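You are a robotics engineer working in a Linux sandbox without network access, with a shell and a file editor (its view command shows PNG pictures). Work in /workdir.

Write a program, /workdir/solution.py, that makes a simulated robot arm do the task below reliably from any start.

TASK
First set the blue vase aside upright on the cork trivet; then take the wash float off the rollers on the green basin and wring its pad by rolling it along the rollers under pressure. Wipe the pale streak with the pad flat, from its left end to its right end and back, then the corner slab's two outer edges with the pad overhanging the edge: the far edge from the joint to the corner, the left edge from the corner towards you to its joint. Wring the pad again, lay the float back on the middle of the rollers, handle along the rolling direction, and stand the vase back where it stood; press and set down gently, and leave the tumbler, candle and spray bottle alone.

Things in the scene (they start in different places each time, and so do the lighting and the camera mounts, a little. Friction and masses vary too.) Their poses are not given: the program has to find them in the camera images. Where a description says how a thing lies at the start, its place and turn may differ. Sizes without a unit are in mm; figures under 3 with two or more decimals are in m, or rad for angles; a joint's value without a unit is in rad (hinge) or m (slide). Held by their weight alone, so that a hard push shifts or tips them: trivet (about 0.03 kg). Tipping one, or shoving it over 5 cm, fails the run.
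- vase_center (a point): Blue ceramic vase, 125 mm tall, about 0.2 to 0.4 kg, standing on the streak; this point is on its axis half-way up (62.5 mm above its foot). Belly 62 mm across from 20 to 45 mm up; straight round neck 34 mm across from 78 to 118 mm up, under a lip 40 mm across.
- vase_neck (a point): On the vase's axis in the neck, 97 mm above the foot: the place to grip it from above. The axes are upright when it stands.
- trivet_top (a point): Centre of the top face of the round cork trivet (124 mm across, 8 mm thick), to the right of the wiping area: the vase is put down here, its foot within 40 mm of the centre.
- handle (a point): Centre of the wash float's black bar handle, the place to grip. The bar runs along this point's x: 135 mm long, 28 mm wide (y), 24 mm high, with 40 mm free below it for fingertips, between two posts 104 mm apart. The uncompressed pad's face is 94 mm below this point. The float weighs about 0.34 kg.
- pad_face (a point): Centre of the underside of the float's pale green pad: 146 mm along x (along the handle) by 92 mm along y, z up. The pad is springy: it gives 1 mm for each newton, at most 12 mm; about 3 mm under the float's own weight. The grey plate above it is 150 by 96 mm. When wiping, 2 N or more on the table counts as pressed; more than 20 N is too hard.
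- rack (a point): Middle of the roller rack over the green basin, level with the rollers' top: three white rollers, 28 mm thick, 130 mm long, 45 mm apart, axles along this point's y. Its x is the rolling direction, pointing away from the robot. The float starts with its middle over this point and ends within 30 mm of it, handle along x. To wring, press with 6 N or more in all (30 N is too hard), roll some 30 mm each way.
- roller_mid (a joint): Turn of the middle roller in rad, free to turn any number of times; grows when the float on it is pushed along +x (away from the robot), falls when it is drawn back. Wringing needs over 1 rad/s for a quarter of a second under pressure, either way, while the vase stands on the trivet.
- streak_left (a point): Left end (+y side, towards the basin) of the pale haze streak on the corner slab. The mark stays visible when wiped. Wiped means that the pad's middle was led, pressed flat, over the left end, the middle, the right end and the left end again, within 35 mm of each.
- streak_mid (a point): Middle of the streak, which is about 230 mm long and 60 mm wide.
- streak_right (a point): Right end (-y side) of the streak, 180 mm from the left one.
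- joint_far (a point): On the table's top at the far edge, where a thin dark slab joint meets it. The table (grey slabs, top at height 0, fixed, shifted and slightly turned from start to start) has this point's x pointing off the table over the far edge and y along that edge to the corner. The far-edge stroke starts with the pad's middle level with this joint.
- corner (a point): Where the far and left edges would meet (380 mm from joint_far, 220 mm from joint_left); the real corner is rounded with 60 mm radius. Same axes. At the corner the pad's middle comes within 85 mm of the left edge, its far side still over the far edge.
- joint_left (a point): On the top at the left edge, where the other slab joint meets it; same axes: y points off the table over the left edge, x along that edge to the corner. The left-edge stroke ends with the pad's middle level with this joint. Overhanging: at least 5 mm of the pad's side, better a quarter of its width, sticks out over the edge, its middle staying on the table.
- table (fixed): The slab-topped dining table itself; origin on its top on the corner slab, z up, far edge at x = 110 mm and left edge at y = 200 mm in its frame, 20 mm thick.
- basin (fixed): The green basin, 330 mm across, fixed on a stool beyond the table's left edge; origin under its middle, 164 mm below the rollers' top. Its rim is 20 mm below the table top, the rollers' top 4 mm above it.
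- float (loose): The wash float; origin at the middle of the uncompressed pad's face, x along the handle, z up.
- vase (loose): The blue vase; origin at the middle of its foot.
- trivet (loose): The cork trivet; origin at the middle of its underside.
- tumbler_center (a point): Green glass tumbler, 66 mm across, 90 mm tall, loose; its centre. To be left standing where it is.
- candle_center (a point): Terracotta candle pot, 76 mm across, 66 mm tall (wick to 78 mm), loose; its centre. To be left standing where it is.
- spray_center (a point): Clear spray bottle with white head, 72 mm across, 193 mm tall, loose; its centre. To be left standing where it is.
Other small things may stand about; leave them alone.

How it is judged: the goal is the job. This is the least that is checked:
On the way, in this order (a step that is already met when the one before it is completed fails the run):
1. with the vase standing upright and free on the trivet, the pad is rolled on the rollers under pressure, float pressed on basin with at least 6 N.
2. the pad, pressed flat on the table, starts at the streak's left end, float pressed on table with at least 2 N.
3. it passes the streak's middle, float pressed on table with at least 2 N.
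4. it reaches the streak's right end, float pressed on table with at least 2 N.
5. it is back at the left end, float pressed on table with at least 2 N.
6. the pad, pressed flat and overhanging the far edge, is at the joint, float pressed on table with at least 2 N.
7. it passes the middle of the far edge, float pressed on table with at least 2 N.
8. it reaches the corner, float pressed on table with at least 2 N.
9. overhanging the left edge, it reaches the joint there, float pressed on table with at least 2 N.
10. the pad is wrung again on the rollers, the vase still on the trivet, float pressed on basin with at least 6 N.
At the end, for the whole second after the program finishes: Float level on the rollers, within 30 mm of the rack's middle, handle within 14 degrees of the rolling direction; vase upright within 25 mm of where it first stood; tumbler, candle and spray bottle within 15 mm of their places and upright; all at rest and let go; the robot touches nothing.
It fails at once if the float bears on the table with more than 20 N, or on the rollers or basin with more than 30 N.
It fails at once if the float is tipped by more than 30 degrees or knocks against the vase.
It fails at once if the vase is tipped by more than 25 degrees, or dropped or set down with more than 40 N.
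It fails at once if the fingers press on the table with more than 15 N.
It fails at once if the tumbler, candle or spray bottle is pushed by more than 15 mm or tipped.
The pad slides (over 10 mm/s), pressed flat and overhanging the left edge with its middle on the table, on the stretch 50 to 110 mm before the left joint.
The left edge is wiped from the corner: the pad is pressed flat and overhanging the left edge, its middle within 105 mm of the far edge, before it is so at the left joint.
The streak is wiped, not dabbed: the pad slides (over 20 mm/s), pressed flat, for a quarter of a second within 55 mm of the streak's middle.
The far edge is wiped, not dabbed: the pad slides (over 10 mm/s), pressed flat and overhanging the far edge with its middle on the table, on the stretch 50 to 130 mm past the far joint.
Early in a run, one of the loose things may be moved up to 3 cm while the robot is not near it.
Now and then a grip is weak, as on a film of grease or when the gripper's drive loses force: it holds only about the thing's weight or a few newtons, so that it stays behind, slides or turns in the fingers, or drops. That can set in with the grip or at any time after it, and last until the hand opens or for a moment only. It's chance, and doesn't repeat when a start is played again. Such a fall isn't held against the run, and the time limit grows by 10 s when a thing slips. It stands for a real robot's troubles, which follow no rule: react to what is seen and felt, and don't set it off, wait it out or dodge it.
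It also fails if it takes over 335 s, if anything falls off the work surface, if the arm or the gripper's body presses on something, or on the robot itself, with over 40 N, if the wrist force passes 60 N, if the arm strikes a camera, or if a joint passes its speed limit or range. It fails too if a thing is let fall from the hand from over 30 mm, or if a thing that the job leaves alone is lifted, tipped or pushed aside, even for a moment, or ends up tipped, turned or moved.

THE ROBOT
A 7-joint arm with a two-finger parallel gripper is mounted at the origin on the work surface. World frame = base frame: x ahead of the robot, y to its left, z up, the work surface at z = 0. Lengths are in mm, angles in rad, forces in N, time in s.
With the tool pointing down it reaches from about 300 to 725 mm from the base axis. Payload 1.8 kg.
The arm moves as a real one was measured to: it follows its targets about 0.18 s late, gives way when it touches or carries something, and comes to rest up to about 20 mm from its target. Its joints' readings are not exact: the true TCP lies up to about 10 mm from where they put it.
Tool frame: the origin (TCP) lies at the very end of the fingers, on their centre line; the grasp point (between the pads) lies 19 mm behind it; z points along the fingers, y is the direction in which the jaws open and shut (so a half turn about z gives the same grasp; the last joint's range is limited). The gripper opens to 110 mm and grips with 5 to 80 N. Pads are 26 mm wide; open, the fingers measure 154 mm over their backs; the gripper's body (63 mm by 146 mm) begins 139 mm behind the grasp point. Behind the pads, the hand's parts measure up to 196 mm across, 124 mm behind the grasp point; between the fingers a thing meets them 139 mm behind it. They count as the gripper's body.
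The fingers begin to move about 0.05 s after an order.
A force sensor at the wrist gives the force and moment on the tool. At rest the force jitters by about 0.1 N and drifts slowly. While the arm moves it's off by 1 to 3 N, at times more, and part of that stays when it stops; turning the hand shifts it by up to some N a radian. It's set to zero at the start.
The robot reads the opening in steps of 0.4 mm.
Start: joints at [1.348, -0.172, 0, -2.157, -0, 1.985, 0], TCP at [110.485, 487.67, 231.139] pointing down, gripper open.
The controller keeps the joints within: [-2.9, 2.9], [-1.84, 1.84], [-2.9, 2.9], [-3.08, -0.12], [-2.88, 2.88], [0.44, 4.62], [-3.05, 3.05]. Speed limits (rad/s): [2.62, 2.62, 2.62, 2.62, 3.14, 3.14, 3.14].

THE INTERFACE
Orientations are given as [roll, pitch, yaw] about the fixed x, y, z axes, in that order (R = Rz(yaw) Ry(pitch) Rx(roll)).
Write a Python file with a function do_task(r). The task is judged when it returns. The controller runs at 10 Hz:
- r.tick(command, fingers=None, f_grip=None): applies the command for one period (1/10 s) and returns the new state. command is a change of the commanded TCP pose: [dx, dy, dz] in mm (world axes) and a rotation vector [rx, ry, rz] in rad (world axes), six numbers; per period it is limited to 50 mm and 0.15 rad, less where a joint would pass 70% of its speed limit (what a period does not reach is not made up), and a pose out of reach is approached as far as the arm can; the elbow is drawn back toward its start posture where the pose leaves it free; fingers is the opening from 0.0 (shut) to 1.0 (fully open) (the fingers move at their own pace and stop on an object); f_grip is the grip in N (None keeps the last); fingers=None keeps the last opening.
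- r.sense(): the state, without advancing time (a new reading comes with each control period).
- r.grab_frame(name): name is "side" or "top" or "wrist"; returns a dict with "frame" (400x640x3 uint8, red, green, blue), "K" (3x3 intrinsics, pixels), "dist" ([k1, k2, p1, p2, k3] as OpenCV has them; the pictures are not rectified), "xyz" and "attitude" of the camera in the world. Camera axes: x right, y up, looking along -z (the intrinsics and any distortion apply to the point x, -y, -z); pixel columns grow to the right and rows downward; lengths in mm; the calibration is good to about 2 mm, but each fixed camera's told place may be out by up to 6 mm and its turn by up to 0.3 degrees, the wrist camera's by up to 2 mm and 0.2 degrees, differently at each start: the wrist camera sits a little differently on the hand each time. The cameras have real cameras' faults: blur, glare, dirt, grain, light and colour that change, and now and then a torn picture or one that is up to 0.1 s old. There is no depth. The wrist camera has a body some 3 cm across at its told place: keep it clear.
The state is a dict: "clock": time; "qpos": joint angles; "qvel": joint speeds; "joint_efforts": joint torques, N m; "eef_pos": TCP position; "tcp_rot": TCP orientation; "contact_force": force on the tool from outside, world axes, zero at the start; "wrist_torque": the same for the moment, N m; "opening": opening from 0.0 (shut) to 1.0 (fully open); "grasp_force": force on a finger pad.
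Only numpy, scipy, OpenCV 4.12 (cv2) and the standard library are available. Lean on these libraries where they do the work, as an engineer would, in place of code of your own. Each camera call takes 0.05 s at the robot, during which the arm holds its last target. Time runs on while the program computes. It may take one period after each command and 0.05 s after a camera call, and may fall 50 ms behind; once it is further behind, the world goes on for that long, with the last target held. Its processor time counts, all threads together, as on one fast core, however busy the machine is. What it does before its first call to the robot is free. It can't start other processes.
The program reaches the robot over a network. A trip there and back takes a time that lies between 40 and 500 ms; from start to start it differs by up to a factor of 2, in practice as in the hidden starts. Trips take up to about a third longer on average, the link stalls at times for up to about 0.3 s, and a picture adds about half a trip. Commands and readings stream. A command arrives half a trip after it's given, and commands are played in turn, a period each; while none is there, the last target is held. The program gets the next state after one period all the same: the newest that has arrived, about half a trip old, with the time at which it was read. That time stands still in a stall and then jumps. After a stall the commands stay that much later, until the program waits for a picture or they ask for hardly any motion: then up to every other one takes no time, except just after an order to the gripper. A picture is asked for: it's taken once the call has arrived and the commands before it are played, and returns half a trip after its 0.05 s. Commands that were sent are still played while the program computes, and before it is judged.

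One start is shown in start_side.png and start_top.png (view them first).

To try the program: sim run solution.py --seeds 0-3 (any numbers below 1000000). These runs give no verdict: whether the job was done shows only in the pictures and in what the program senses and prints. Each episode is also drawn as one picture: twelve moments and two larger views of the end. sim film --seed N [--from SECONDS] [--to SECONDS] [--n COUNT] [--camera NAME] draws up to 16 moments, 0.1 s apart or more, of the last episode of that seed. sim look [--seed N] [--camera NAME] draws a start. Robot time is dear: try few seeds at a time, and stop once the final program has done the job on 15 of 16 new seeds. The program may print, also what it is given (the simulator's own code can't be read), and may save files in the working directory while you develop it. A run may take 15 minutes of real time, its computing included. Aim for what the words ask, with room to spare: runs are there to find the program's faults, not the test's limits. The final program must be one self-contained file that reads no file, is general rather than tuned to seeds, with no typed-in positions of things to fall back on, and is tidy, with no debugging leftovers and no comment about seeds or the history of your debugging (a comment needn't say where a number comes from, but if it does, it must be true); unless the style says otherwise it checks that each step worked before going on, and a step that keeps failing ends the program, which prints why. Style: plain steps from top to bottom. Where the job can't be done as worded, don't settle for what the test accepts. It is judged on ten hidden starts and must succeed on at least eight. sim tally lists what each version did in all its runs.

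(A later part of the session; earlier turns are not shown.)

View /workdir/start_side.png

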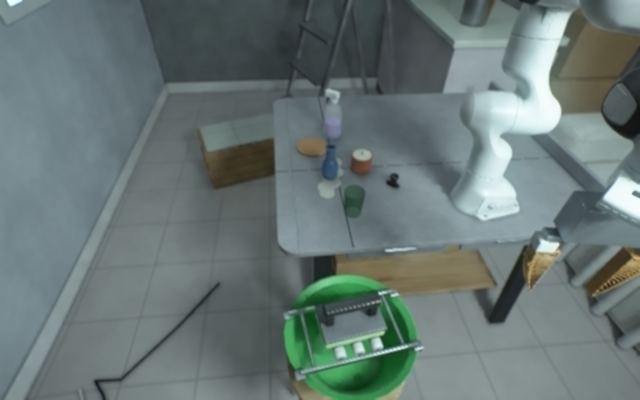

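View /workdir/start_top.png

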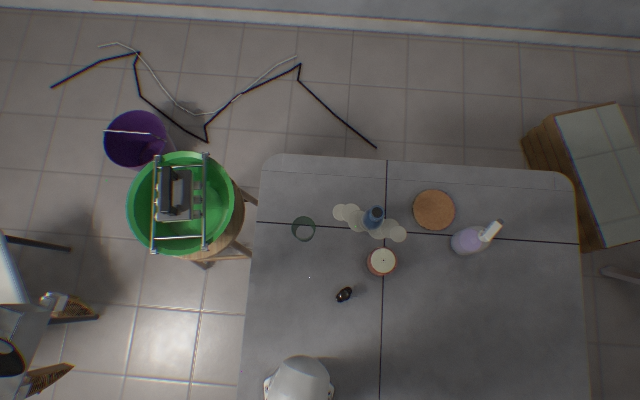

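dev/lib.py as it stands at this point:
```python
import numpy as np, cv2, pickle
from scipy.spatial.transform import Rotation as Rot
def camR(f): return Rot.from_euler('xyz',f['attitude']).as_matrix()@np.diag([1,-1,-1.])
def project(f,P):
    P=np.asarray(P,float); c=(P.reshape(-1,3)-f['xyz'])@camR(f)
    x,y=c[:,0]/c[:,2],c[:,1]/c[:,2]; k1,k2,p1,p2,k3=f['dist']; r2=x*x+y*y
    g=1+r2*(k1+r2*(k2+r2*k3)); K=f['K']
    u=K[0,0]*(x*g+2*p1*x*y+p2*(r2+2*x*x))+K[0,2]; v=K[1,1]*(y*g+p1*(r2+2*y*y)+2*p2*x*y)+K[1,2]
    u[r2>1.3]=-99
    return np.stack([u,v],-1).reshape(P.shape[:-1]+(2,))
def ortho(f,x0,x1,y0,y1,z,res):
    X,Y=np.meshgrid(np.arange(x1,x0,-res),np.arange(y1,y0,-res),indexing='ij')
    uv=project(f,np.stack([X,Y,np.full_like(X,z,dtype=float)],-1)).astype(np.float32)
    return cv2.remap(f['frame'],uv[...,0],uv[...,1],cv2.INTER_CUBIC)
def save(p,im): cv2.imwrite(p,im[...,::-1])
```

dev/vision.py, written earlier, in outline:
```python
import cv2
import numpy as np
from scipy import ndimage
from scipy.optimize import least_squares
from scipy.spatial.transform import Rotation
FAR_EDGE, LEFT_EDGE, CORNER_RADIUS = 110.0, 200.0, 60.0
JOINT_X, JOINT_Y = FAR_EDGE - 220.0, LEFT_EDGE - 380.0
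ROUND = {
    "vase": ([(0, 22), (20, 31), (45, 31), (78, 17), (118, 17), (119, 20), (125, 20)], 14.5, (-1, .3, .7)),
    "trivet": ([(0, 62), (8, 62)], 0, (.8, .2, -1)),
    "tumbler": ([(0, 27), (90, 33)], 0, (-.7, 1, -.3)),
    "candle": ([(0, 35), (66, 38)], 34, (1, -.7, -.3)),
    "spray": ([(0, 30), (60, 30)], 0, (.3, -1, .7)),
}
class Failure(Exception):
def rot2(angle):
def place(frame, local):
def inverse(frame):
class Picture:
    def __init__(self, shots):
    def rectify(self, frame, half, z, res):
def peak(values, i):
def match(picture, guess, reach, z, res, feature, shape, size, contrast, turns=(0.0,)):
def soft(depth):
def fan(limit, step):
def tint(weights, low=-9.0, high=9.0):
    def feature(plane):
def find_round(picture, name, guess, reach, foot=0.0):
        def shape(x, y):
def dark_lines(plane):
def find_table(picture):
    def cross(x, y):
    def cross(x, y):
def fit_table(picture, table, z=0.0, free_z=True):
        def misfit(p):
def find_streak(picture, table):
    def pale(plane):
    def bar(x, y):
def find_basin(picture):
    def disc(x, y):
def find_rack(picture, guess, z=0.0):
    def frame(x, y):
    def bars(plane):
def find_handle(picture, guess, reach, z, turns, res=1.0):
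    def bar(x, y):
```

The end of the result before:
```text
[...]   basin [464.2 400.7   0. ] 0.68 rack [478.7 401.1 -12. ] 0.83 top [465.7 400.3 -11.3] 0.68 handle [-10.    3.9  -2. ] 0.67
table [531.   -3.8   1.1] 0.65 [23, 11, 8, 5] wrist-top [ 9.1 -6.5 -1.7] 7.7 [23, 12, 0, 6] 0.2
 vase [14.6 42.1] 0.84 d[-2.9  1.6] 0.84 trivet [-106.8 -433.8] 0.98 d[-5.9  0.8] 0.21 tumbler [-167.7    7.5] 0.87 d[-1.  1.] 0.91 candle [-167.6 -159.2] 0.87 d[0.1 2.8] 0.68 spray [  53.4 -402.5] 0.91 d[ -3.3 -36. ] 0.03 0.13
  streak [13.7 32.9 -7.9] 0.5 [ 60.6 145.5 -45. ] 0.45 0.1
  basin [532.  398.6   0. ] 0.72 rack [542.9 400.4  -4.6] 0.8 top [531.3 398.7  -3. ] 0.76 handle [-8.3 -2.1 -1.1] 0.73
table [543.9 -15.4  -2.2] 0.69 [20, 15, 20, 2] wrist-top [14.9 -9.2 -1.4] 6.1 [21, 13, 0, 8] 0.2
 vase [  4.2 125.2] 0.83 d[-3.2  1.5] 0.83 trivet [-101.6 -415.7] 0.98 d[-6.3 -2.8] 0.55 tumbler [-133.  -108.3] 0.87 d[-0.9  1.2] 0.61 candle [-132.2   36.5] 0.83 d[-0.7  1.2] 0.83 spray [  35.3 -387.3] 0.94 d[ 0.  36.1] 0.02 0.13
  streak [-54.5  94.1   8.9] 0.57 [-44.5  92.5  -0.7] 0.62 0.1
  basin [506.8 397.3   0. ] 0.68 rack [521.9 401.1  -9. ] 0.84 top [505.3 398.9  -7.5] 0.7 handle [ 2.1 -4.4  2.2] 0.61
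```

```bash
cd /workdir; cat > dev/t2.py <<'E'
import sys,glob,time; sys.path.insert(0,'/workdir/dev')
from lib import *
from vision import *
np.set_printoptions(suppress=True,linewidth=200,precision=2)
DH=[(0,333,0),(0,0,-1),(0,316,1),(82.5,0,1),(-82.5,384,-1),(0,0,1),(88,0,1)]
def fk(q):
    T=np.eye(4)
    for (a,d,al),t in zip(DH,q):
        ca,sa=1-abs(al),al; c,s=np.cos(t),np.sin(t)
        T=T@np.array([[c,-s,0,a],[s*ca,c*ca,-sa,-sa*d],[s*sa,c*sa,ca,ca*d],[0,0,0,1]])
    return T
def H(p,e):
    T=np.eye(4); T[:3,:3]=Rot.from_euler('xyz',e).as_matrix(); T[:3,3]=p; return T
log,fr=pickle.load(open('/workdir/data/p1_0.pkl','rb'))
for p,rv,s in log[::90]:
    M=np.linalg.inv(fk(s['qpos']))@H(s['eef_pos'],s['tcp_rot']); print(M[:3,3],Rot.from_matrix(M[:3,:3]).as_rotvec()*57.3)
f,s=fr[2][1:]
print(project(f,(H(s['eef_pos'],s['tcp_rot'])@np.array([[x,y,0,1] for y in(-55,55) for x in (13,0,-13)]).T).T[:,:3]))
def samples(pic,table,z):
    lines = [(0, JOINT_X, range(-460, 190, 20), True), (1, JOINT_Y, range(-300, 100, 20), True),
             (0, FAR_EDGE, range(-460, 130, 20), False), (1, LEFT_EDGE, range(-300, 40, 20), False)]
    N=500;width=8
    plane = pic.rectify(table, (N, N), z, 1.0).mean(axis=2); out=[]
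    for axis, level, stations, is_joint in lines:
        along = ndimage.uniform_filter1d(plane, 19, axis=1 - axis)
        response = ndimage.gaussian_filter1d(along, 2.0 if is_joint else 1.5, axis, order=2 if is_joint else 1)
        response = np.moveaxis(5 * response if is_joint else abs(response), axis, 0)
        for station in stations:
            profile = response[int(level) + N - width:int(level) + N+1 + width, station + N]
            if profile.max() > (0.08 if is_joint else 0.008):
                across = level - width + peak(profile, profile.argmax())
                P=np.r_[place(table,(across, station) if axis == 0 else (station, across)),z]
                ray=(P-pic.eye)@pic.axes; ray/=ray[2]
                if abs(ray[0])<.78 and -.47<ray[1]<.44 and (ray[1]<0.02 or abs(ray[0]-.02)<.2): out.append((*ray,axis,level))
    return np.array(out)
def pose6(pic,T):
    W,z,m=fit_table(pic,T); S=samples(pic,W,z)
    def mis(p):
        R=Rot.from_rotvec(p[3:]).as_matrix()@pic.axes; e=pic.eye+p[:3]; d=S[:,:3]@R.T
        P=e[:2]-d[:,:2]*e[2]/d[:,2:]
        return place(inverse(T),P)[range(len(S)),S[:,3].astype(int)]-S[:,4]
    x=least_squares(mis,np.zeros(6),loss='soft_l1',x_scale=[1,1,1,.003,.003,.003]).x
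    r=least_squares(mis,x,loss='cauchy',f_scale=.5,x_scale=[1,1,1,.003,.003,.003])
    return r.x,np.median(abs(r.fun)),len(S),S
if __name__=='__main__':
    top=Picture([fr[0][1]]); T,s=find_table(top); T,_,n=fit_table(top,T,0,False)
    for n,f,s in fr:
        if n=='wrist' and s['eef_pos'][1]<200:
            pic=Picture([f]); x,m,k,S=pose6(pic,T)
            tcp=pic.eye+x[:3]+Rot.from_rotvec(x[3:]).apply(s['eef_pos']-pic.eye)
            print(s['eef_pos'],'cam',x[:3],x[3:]*57.3,'tcp',tcp-s['eef_pos'],round(m,2),k)
    for p in sorted(glob.glob('/workdir/data/p2_*')):
        d=pickle.load(open(p,'rb')); top=Picture([d[3][1]]); T,s=find_table(top); T,_,n=fit_table(top,T,0,False)
        n,f,s=d[4]; pic=Picture([f]); x,m,k,S=pose6(pic,T)
        tcp=pic.eye+x[:3]+Rot.from_rotvec(x[3:]).apply(s['eef_pos']-pic.eye)
        print('cam',x[:3],x[3:]*57.3,'tcp',tcp-s['eef_pos'],round(m,2),k)
E
python3 dev/t2.py
```

```text
[  0.   -0.  348.3] [ 0. -0. -0.]
[  0.   -0.  348.3] [ 0. -0. -0.]
[ -0.    0.  348.3] [ 0. -0. -0.]
[  0.   -0.  348.3] [ 0.  0. -0.]
[  0.   -0.  348.3] [ 0.  0. -0.]
[[233.55 210.59]
 [234.56 231.85]
 [235.57 252.58]
 [421.57 210.65]
 [420.3  231.88]
 [419.03 252.59]]
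[529.9  134.92 226.25] cam [ 18.02  10.18 -10.93] [-0.23  2.82  1.53] tcp [ 7.25  7.35 -7.3 ] 0.13 37
[529.02   1.51 226.63] cam [11.27  9.29 -9.45] [-0.02  1.89  1.59] tcp [ 4.11  7.21 -7.05] 0.22 39
[516.4   -0.74 158.23] cam [ 7.44  8.49 -8.47] [-0.03  1.57  1.48] tcp [ 1.59  6.4  -6.36] 0.23 35
[524.43  -3.14 221.35] cam [ 5.16  9.82 -5.94] [-0.45  1.13  1.6 ] tcp [-1.12  7.82 -6.27] 0.12 34
[ 449.03 -301.72  246.07] cam [ -89.9    96.03 -469.13] [1.65 0.08 1.26] tcp [ -90.07  100.96 -469.23] 0.0 34
cam [-1.39 -7.55 -8.15] [1.67 1.38 1.55] tcp [-6.52 -3.21 -6.5 ] 0.05 38
cam [ 4.74  6.38 -7.55] [0.43 0.89 1.79] tcp [ 1.58  5.68 -6.45] 0.04 41
cam [-5.22  0.42 -7.97] [0.75 0.78 1.68] tcp [-8.01  1.12 -7.05] 0.03 46
cam [ 15.56 -17.22  -8.37] [3.12 2.4  0.98] tcp [ 6.41 -6.59 -5.28] 0.03 46
cam [-1.71  0.34 -8.72] [0.4  0.98 1.72] tcp [-5.19 -0.38 -7.51] 0.07 45
cam [-4.83 12.19 -8.65] [-0.06  0.79  1.57] tcp [-7.63  9.9  -7.59] 0.04 44
cam [-3.71  5.99 -8.09] [1.15 1.41 1.44] tcp [-8.96  8.52 -6.35] 0.05 44
cam [-9.14  9.57 -7.37] [0.08 0.84 1.95] tcp [-12.05   7.35  -6.29] 0.03 37
cam [ 2.38  7.13 -8.61] [0.71 1.12 1.68] tcp [-1.67  7.64 -7.24] 0.03 43
cam [ 0.95  0.06 -7.39] [1.54 1.65 1.68] tcp [-5.18  3.73 -5.37] 0.04 46
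cam [  4.91 -16.02  -5.84] [2.41 1.74 1.05] tcp [-1.66 -8.15 -3.74] 0.03 46
cam [-6.02  8.74 -6.64] [0.15 0.93 1.57] tcp [-9.36  7.26 -5.44] 0.03 42
cam [ 12.29 -25.8   -9.36] [3.45 2.61 0.85] tcp [  2.32 -13.73  -5.92] 0.05 46
cam [-7.66  2.65 -6.12] [0.61 0.97 1.28] tcp [-11.22   3.32  -4.93] 0.04 48
```

```bash
cd /workdir; cat > dev/t3.py <<'E'
import sys,io,contextlib; sys.path.insert(0,'/workdir/dev')
from t2 import *
top=Picture([fr[0][1]]); T,s=find_table(top); T,_,n=fit_table(top,T,0,False)
V=[]
for n,f,s in fr:
    if n=='wrist' and s['eef_pos'][1]<200:
        pic=Picture([f]); W,z,m=fit_table(pic,T)
        if s['eef_pos'][1]<-200: W,z,m=fit_table(pic,V[0][4],7.5,False)
        S=samples(pic,W,z)
        C=np.eye(4); C[:3,:3]=pic.axes; C[:3,3]=pic.eye
        V.append((s['qpos'],np.linalg.inv(fk(s['qpos']))@C,S,s,W))
sig=np.r_[[.02]*7,[1.2]*3,[.002]*3,4,4,.003]
def res(p,views):
    x=p*sig; out=[]
    E=np.eye(4); E[:3,3]=x[7:10]; E[:3,:3]=Rot.from_rotvec(x[10:13]).as_matrix()
    for q,M,S,s,W in views:
        C=fk(q+x[:7])@M@E; d=S[:,:3]@C[:3,:3].T; P=C[:2,3]-d[:,:2]*C[2,3]/d[:,2:]
        out.append(place(inverse(T+x[13:]),P)[range(len(S)),S[:,3].astype(int)]-S[:,4])
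    return out
for use in ([0,1,2,3,4],[1],[1,3],[0,3],[2,4],[0,3,4]):
    vs=[V[i] for i in use]
    f=lambda p:np.r_[np.concatenate(res(p,vs))/1.0,p]
    p=least_squares(f,np.zeros(16),loss='soft_l1',f_scale=2).x
    p=least_squares(f,p,loss='cauchy',f_scale=2).x
    x=p*sig
    print(use,'off',x[:7]*57.3,'mount',x[7:10],x[10:13]*57.3,'table',x[13:]*[1,1,57.3])
    print('   med',[round(float(np.median(abs(r))),2) for r in res(p,V)])
    for i in (2,0):
        q=V[i][0]; A=fk(q+x[:7])@H([0,0,348.3],[0,0,0]); B=fk(q)@H([0,0,348.3],[0,0,0]); print('   tcp err',A[:3,3]-B[:3,3]-np.r_[x[13:15],0],Rot.from_matrix(A[:3,:3]@B[:3,:3].T).as_rotvec()*57.3,end='')
    print()
E
python3 dev/t3.py | tail -18
```

```text
[0, 1, 2, 3, 4] off [-0.26  0.21  0.68 -0.3   0.22 -0.45 -1.16] mount [-0.2  -2.05  0.4 ] [ 0.06  0.   -0.01] table [-3.48 -2.24  0.05]
   med [0.38, 0.33, 0.44, 0.1, 0.05]
   tcp err [-2.51  6.74 -4.76] [0.16 0.96 1.46]   tcp err [-2.94  5.71 -5.08] [-0.09  0.95  1.5 ]
[1] off [ 0.44  0.82  0.39  0.04  0.1  -0.13 -0.79] mount [ 0.03 -0.16 -0.03] [-0.   -0.   -0.01] table [-1.93  0.34 -0.01]
   med [0.89, 0.35, 0.87, 1.81, 1.34]
   tcp err [-1.1   7.23 -7.21] [0.02 0.91 1.56]   tcp err [-2.12  7.   -7.61] [-0.25  0.86  1.58]
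[1, 3] off [ 0.54  0.51  0.47 -0.27 -0.11 -0.1  -0.53] mount [ 0.26 -1.1  -0.15] [ 0.08 -0.01 -0.01] table [-1.67 -0.1  -0.01]
   med [0.87, 0.37, 1.01, 0.24, 1.37]
   tcp err [-2.88  8.38 -6.71] [-0.14  0.87  1.59]   tcp err [-4.04  7.72 -7.12] [-0.4   0.79  1.57]
[0, 3] off [ 0.29  0.39  0.52 -0.29 -0.1   0.03 -0.67] mount [ 0.17 -1.53 -0.17] [ 0.09  0.01 -0.01] table [ 0.09 -1.71  0.02]
   med [0.22, 0.67, 0.48, 0.13, 0.61]
   tcp err [-3.62  8.36 -5.67] [-0.12  0.65  1.53]   tcp err [-4.49  7.89 -6.01] [-0.31  0.58  1.52]
[2, 4] off [ 0.27  0.41  0.18 -0.21  0.1  -0.74 -1.05] mount [-0.14 -0.38 -0.03] [ 0.02 -0.02 -0.01] table [-8.2  -1.6   0.02]
   med [0.5, 0.54, 0.34, 1.67, 0.03]
   tcp err [ 0.6   5.88 -6.22] [0.07 1.36 1.44]   tcp err [ 0.42  4.43 -6.65] [-0.3   1.31  1.46]
[0, 3, 4] off [ 0.26  0.23  0.41 -0.41 -0.06 -0.26 -0.84] mount [-0.13 -1.74 -0.21] [ 0.1  -0.03 -0.01] table [-2.68 -2.68  0.04]
   med [0.2, 0.26, 0.7, 0.12, 0.04]
   tcp err [-3.14  8.36 -5.55] [-0.07  0.9   1.55]   tcp err [-3.73  7.31 -5.92] [-0.32  0.84  1.54]
```

```bash
cd /workdir; cat > dev/t4.py <<'E'
import sys; sys.path.insert(0,'/workdir/dev')
from t2 import *
np.set_printoptions(precision=3)
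def tcp(q): return fk(q)@H([0,0,348.3],[0,0,0])
def jac(q):
    A=tcp(q); J=[]
    for i in range(7):
        B=tcp(q+1e-6*np.eye(7)[i]); J.append(np.r_[B[:3,3]-A[:3,3],Rot.from_matrix(B[:3,:3]@A[:3,:3].T).as_rotvec()]/1e-6)
    return np.array(J).T
Q=np.array([s['qpos'] for p,rv,s in log]); P=np.array([p for p,rv,s in log])
rest=[i for i in range(7,len(log)) if np.allclose(P[i-6],P[i]) and np.allclose(log[i-6][1],log[i][1]) and (i==len(log)-1 or not(np.allclose(P[i+1],P[i]) and np.allclose(log[i+1][1],log[i][1])))]
W=np.array([1,1,1,300,300,300])
for band in (.0005,.002,.005,.01):
    h=np.zeros(7); Hs=[]
    for i in range(len(Q)):
        if i: h=np.clip(h+(Q[i]-Q[i-1])/band,-1,1)
        Hs.append(h)
    A=[];b=[]
    for i in rest:
        p,rv,s=log[i]; e=np.r_[s['eef_pos']-p,(Rot.from_euler('xyz',s['tcp_rot'])*Rot.from_rotvec(rv).inv()).as_rotvec()]
        J=jac(Q[i])*W[:,None]; A.append(np.c_[-J*Hs[i],J]); b.append(e*W)
    A=np.vstack(A); b=np.concatenate(b); x=np.linalg.lstsq(np.r_[A,30*np.eye(14)],np.r_[b,np.zeros(14)],rcond=None)[0]
    print(band,'c',x[:7],'g',x[7:],'rms',(A@x-b).reshape(-1,6).std(0),b.reshape(-1,6).std(0))
for i in rest:
    p,rv,s=log[i]; e=np.r_[s['eef_pos']-p,(Rot.from_euler('xyz',s['tcp_rot'])*Rot.from_rotvec(rv).inv()).as_rotvec()]
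    print((np.linalg.pinv(jac(Q[i]))@e*1000).round(1),(1000*(Q[i]-Q[i-10])).round(1))
for i in range(len(log)-60,len(log)): print(P[i],(Q[i]*1000).round(1),log[i][2]['eef_pos'].round(1))
E
python3 dev/t4.py
```

```text
[  0.   -0.  348.3] [ 0. -0. -0.]
[  0.   -0.  348.3] [ 0. -0. -0.]
[ -0.    0.  348.3] [ 0. -0. -0.]
[  0.   -0.  348.3] [ 0.  0. -0.]
[  0.   -0.  348.3] [ 0.  0. -0.]
[[233.55 210.59]
 [234.56 231.85]
 [235.57 252.58]
 [421.57 210.65]
 [420.3  231.88]
 [419.03 252.59]]
0.0005 c [-0.005  0.002 -0.006  0.004  0.005  0.017  0.014] g [-0.006  0.007  0.006 -0.004 -0.006  0.008  0.003] rms [2.614 2.155 1.482 1.151 1.226 1.587] [3.593 3.353 2.129 2.346 2.387 3.394]
0.002 c [-0.006  0.002 -0.006  0.004  0.005  0.017  0.014] g [-0.006  0.007  0.006 -0.004 -0.007  0.007  0.003] rms [2.62  2.08  1.618 1.23  1.227 1.597] [3.593 3.353 2.129 2.346 2.387 3.394]
0.005 c [-0.007  0.004 -0.007  0.005  0.005  0.019  0.013] g [-0.007  0.009  0.007 -0.003 -0.008  0.006  0.003] rms [2.588 2.062 1.712 1.374 1.12  1.606] [3.593 3.353 2.129 2.346 2.387 3.394]
0.01 c [-0.014  0.004 -0.014  0.005  0.006  0.019  0.013] g [-0.014  0.009  0.014 -0.003 -0.01   0.006  0.003] rms [2.527 2.183 1.742 1.429 1.129 1.648] [3.593 3.353 2.129 2.346 2.387 3.394]
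[  2.4 -13.9   0.8 -33.  -14.1  36.5 -14.5] [-61.7  50.4  32.1  66.9   6.8 -19.2  52.9]
[  2.9  15.2  -0.8  10.9  -8.7 -15.1   4.3] [-42.8  89.3  33.1 -19.5  -0.   96.   -0. ]
[ 0.7 24.5  0.7 16.1  8.5 18.8 14. ] [-64.9 -20.5  21.1  -6.4  -2.  -13.8 -43.5]
[ 0.6 24.8  0.2 17.6  9.2 12.1 11.7] [-80.5 -13.6  -3.6 -14.2  -2.    0.  -84.2]
[  0.6   8.6   1.5   9.4  -5.8 -19.4  18.6] [-33.4  42.9  31.7 -63.9   0.   99.3  -2.5]
[  0.1  12.1  -0.1 -10.7 -11.6  29.9 -16.9] [-1.1 -1.3  0.8  5.7 -0.  -7.5 66.6]
[  0.  -15.9   2.1 -32.3  -8.6  34.5  19.1] [ -81.5   28.2   41.6   33.3   -0.    -9.4 -153.8]
[ -0.  -15.2   1.9 -32.5 -14.   34.9  17.5] [-35.6  13.5  39.5  14.5   2.1  -1.6  -0. ]
[  0.1 -15.2   1.4 -32.9 -13.6  35.1  15. ] [-24.9  12.7  28.9  14.2   2.9  -1.7  -0. ]
[ -0.   -2.    1.4 -17.  -13.1  29.7  19.3] [-19.8   0.   15.    0.    0.2  -2.6  -0.7]
[ -0.1  10.6   1.2  -2.2 -13.1  24.9  19.1] [-13.2  -0.    7.7   0.    0.   -2.6  -5.2]
[ -0.1  18.9   0.9   7.6 -12.   21.6  11.6] [-3.6 -0.  10.6  0.   1.5 -1.7 -0. ]
[ -0.6  26.6   0.1  17.2 -10.9  18.2   4.1] [-0.8 -0.5  7.7 -0.   1.5 -2.  -0. ]
[  0.4  10.    1.8  -2.2 -11.3  20.9  19. ] [-13.    0.   -0.   -0.    0.   -0.   -0.9]
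[  0.2  10.8   1.6 -12.  -11.3  32.9  19.1] [-0.4 -1.5 -0.   0.4 -0.  -0.5 -0.1]
[ -0.1  10.    1.3 -12.3 -11.3  32.6  18.6] [ -0.3  -2.5  -0.   10.4  -0.  -12.7  -0.3]
[ -0.1   7.8   1.3  -1.8 -11.3  20.   18.5] [-0.9 -0.   0.9  0.   0.  -0.  -0. ]
[ -0.1   5.7   1.3   5.1 -11.3   7.5  18.4] [-0.5 -0.   0.5 -3.5  0.  -0.  -0. ]
[ 450. -300.  250.] [ -563.3   -48.5   -18.3 -1983.6   -12.3  1943.9  -567.4] [ 454.6 -303.1  245.4]
[ 450. -300.  250.] [ -565.9   -48.5   -18.3 -1983.6   -12.3  1943.9  -567.9] [ 453.8 -304.2  245.4]
[ 450. -300.  250.] [ -566.4   -48.5   -18.3 -1983.6   -12.3  1943.9  -568.1] [ 453.6 -304.5  245.4]
[ 450. -300.  250.] [ -567.    -48.5   -18.3 -1983.6   -12.3  1943.9  -568.3] [ 453.5 -304.8  245.4]
[ 450.    -300.     250.277] [ -567.    -48.5   -18.3 -1983.6   -12.3  1943.9  -568.3] [ 453.4 -304.8  245.4]
[ 450.    -300.     250.991] [ -567.    -48.5   -18.3 -1983.6   -12.3  1943.9  -568.3] [ 453.4 -304.8  245.4]
[ 450.    -300.     251.968] [ -567.    -48.5   -18.3 -1983.6   -12.3  1943.9  -568.3] [ 453.4 -304.8  245.4]
[ 450.    -300.     253.032] [ -567.    -48.5   -18.3 -1983.6   -12.3  1943.9  -568.3] [ 453.4 -304.8  245.4]
[ 450.    -300.     254.009] [ -567.    -48.5   -18.3 -1983.6   -12.3  1943.9  -568.3] [ 453.4 -304.8  245.4]
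[ 450.    -300.     254.723] [ -567.    -48.5   -18.3 -1983.6   -12.3  1943.9  -568.3] [ 453.4 -304.8  245.4]
[ 450. -300.  255.] [ -567.    -48.5   -18.3 -1983.6   -12.3  1943.9  -568.3] [ 453.4 -304.8  245.4]
[ 450. -300.  255.] [ -567.1   -48.5   -18.3 -1983.6   -12.3  1943.9  -568.3] [ 453.4 -304.8  245.4]
[ 450. -300.  255.] [ -567.1   -48.5   -18.3 -1983.6   -12.3  1943.9  -568.3] [ 453.4 -304.8  245.4]
[ 450. -300.  255.] [ -567.2   -48.5   -18.3 -1983.6   -12.3  1943.9  -568.3] [ 453.4 -304.8  245.4]
[ 450. -300.  255.] [ -567.2   -48.6   -18.3 -1983.6   -12.3  1943.9  -568.3] [ 453.4 -304.9  245.5]
[ 450. -300.  255.] [ -567.3   -48.9   -18.3 -1983.5   -12.3  1943.9  -568.3] [ 453.4 -304.9  245.7]
[ 450. -300.  255.] [ -567.3   -49.4   -18.3 -1983.3   -12.3  1943.7  -568.3] [ 453.5 -305.   246. ]
[ 450. -300.  255.] [ -567.4   -50.1   -18.3 -1983.1   -12.3  1943.3  -568.3] [ 453.4 -305.   246.4]
[ 450.    -300.     255.277] [ -567.4   -50.2   -18.3 -1983.1   -12.3  1943.3  -568.3] [ 453.4 -305.   246.5]
[ 450.    -300.     255.991] [ -567.5   -50.2   -18.3 -1983.1   -12.3  1943.3  -568.4] [ 453.4 -305.   246.5]
[ 450.    -300.     256.968] [ -567.5   -50.2   -18.3 -1983.1   -12.3  1943.2  -568.4] [ 453.4 -305.1  246.5]
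[ 450.    -300.     258.032] [ -567.6   -50.2   -18.3 -1983.1   -12.3  1943.2  -568.4] [ 453.4 -305.1  246.5]
[ 450.    -300.     259.009] [ -567.6   -50.2   -18.3 -1983.1   -12.3  1943.2  -568.5] [ 453.4 -305.1  246.5]
[ 450.    -300.     259.723] [ -567.7   -50.2   -18.3 -1983.1   -12.3  1943.2  -568.5] [ 453.3 -305.1  246.5]
[ 450. -300.  260.] [ -567.7   -50.2   -18.3 -1982.9   -12.3  1942.9  -568.5] [ 453.3 -305.1  246.5]
[ 450. -300.  260.] [ -567.8   -50.3   -18.3 -1981.3   -12.3  1940.8  -568.6] [ 453.2 -305.1  247.2]
[ 450. -300.  260.] [ -567.8   -50.4   -18.3 -1980.5   -12.3  1939.7  -568.6] [ 453.2 -305.1  247.6]
[ 450. -300.  260.] [ -567.8   -50.8   -18.3 -1978.9   -12.3  1937.8  -568.6] [ 453.2 -305.1  248.3]
[ 450. -300.  260.] [ -567.8   -51.8   -18.3 -1975.3   -12.3  1933.5  -568.7] [ 453.2 -305.2  250.2]
[ 450. -300.  260.] [ -567.9   -52.3   -18.3 -1973.9   -12.3  1931.8  -568.7] [ 453.2 -305.2  251. ]
[ 450. -300.  260.] [ -567.9   -52.6   -18.3 -1973.1   -12.3  1930.9  -568.7] [ 453.2 -305.2  251.5]
[ 450. -300.  260.] [ -567.9   -52.7   -18.3 -1972.7   -12.3  1930.6  -568.7] [ 453.3 -305.3  251.7]
[ 450.    -300.     259.723] [ -567.9   -52.7   -18.3 -1972.7   -12.3  1930.5  -568.8] [ 453.2 -305.3  251.7]
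[ 450.    -300.     259.009] [ -568.    -52.7   -18.3 -1972.7   -12.3  1930.5  -568.8] [ 453.2 -305.3  251.7]
[ 450.    -300.     258.032] [ -568.    -52.7   -18.3 -1972.7   -12.3  1930.4  -568.8] [ 453.2 -305.3  251.7]
[ 450.    -300.     256.968] [ -568.    -52.7   -18.3 -1972.7   -12.3  1930.4  -568.8] [ 453.2 -305.3  251.7]
[ 450.    -300.     255.991] [ -568.1   -52.7   -18.3 -1972.7   -12.3  1930.4  -568.8] [ 453.2 -305.3  251.7]
[ 450.    -300.     255.277] [ -568.2   -52.7   -18.1 -1972.7   -12.3  1930.4  -568.8] [ 453.2 -305.3  251.7]
[ 450. -300.  255.] [ -568.3   -52.7   -18.  -1972.7   -12.3  1930.4  -568.8] [ 453.2 -305.3  251.7]
[ 450. -300.  255.] [ -568.4   -52.7   -17.9 -1972.7   -12.3  1930.4  -568.8] [ 453.2 -305.3  251.7]
[ 450. -300.  255.] [ -568.5   -52.7   -17.8 -1972.7   -12.3  1930.4  -568.8] [ 453.2 -305.3  251.7]
[ 450. -300.  255.] [ -568.6   -52.7   -17.8 -1972.7   -12.3  1930.4  -568.8] [ 453.2 -305.3  251.7]
[ 450. -300.  255.] [ -568.6   -52.7   -17.7 -1972.7   -12.3  1930.4  -568.8] [ 453.2 -305.3  251.7]
[ 450. -300.  255.] [ -568.7   -52.7   -17.6 -1972.7   -12.3  1930.4  -568.8] [ 453.2 -305.3  251.7]
[ 450. -300.  255.] [ -568.8   -52.7   -17.5 -1972.7   -12.3  1930.4  -568.8] [ 453.2 -305.3  251.7]
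[ 450. -300.  255.] [ -568.9   -52.7   -17.4 -1972.7   -12.3  1930.4  -568.9] [ 453.2 -305.3  251.7]
[ 450.    -300.     254.723] [ -569.    -52.7   -17.3 -1972.7   -12.3  1930.4  -568.9] [ 453.2 -305.3  251.7]
[ 450.    -300.     254.009] [ -569.1   -52.7   -17.3 -1972.7   -12.3  1930.4  -568.9] [ 453.2 -305.3  251.7]
[ 450.    -300.     253.032] [ -569.1   -52.7   -17.2 -1972.7   -12.3  1930.4  -568.9] [ 453.2 -305.3  251.7]
[ 450.    -300.     251.968] [ -569.2   -52.7   -17.2 -1972.7   -12.3  1930.4  -568.9] [ 453.2 -305.3  251.7]
[ 450.    -300.     250.991] [ -569.2   -52.7   -17.1 -1972.7   -12.3  1930.4  -568.9] [ 453.2 -305.3  251.7]
[ 450.    -300.     250.277] [ -569.3   -52.7   -17.  -1972.7   -12.3  1930.4  -568.9] [ 453.2 -305.3  251.7]
[ 450. -300.  250.] [ -569.4   -52.7   -17.  -1972.7   -12.3  1930.4  -568.9] [ 453.2 -305.3  251.7]
[ 450. -300.  250.] [ -569.4   -52.7   -16.9 -1972.7   -12.3  1930.4  -568.9] [ 453.2 -305.3  251.7]
[ 450. -300.  250.] [ -569.5   -52.7   -16.9 -1972.7   -12.3  1930.4  -568.9] [ 453.2 -305.3  251.7]
[ 450. -300.  250.] [ -569.5   -52.7   -16.8 -1972.8   -12.3  1930.4  -568.9] [ 453.2 -305.3  251.6]
[ 450. -300.  250.] [ -569.6   -52.7   -16.8 -1973.3   -12.3  1930.4  -568.9] [ 453.  -305.2  251.4]
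[ 450. -300.  250.] [ -569.6   -52.7   -16.7 -1974.9   -12.3  1930.4  -568.9] [ 452.5 -304.8  250.7]
[ 450. -300.  250.] [ -569.6   -52.7   -16.7 -1975.7   -12.3  1930.4  -568.9] [ 452.2 -304.7  250.3]
[ 450. -300.  250.] [ -569.7   -52.7   -16.6 -1976.2   -12.3  1930.4  -568.9] [ 452.  -304.5  250. ]
```

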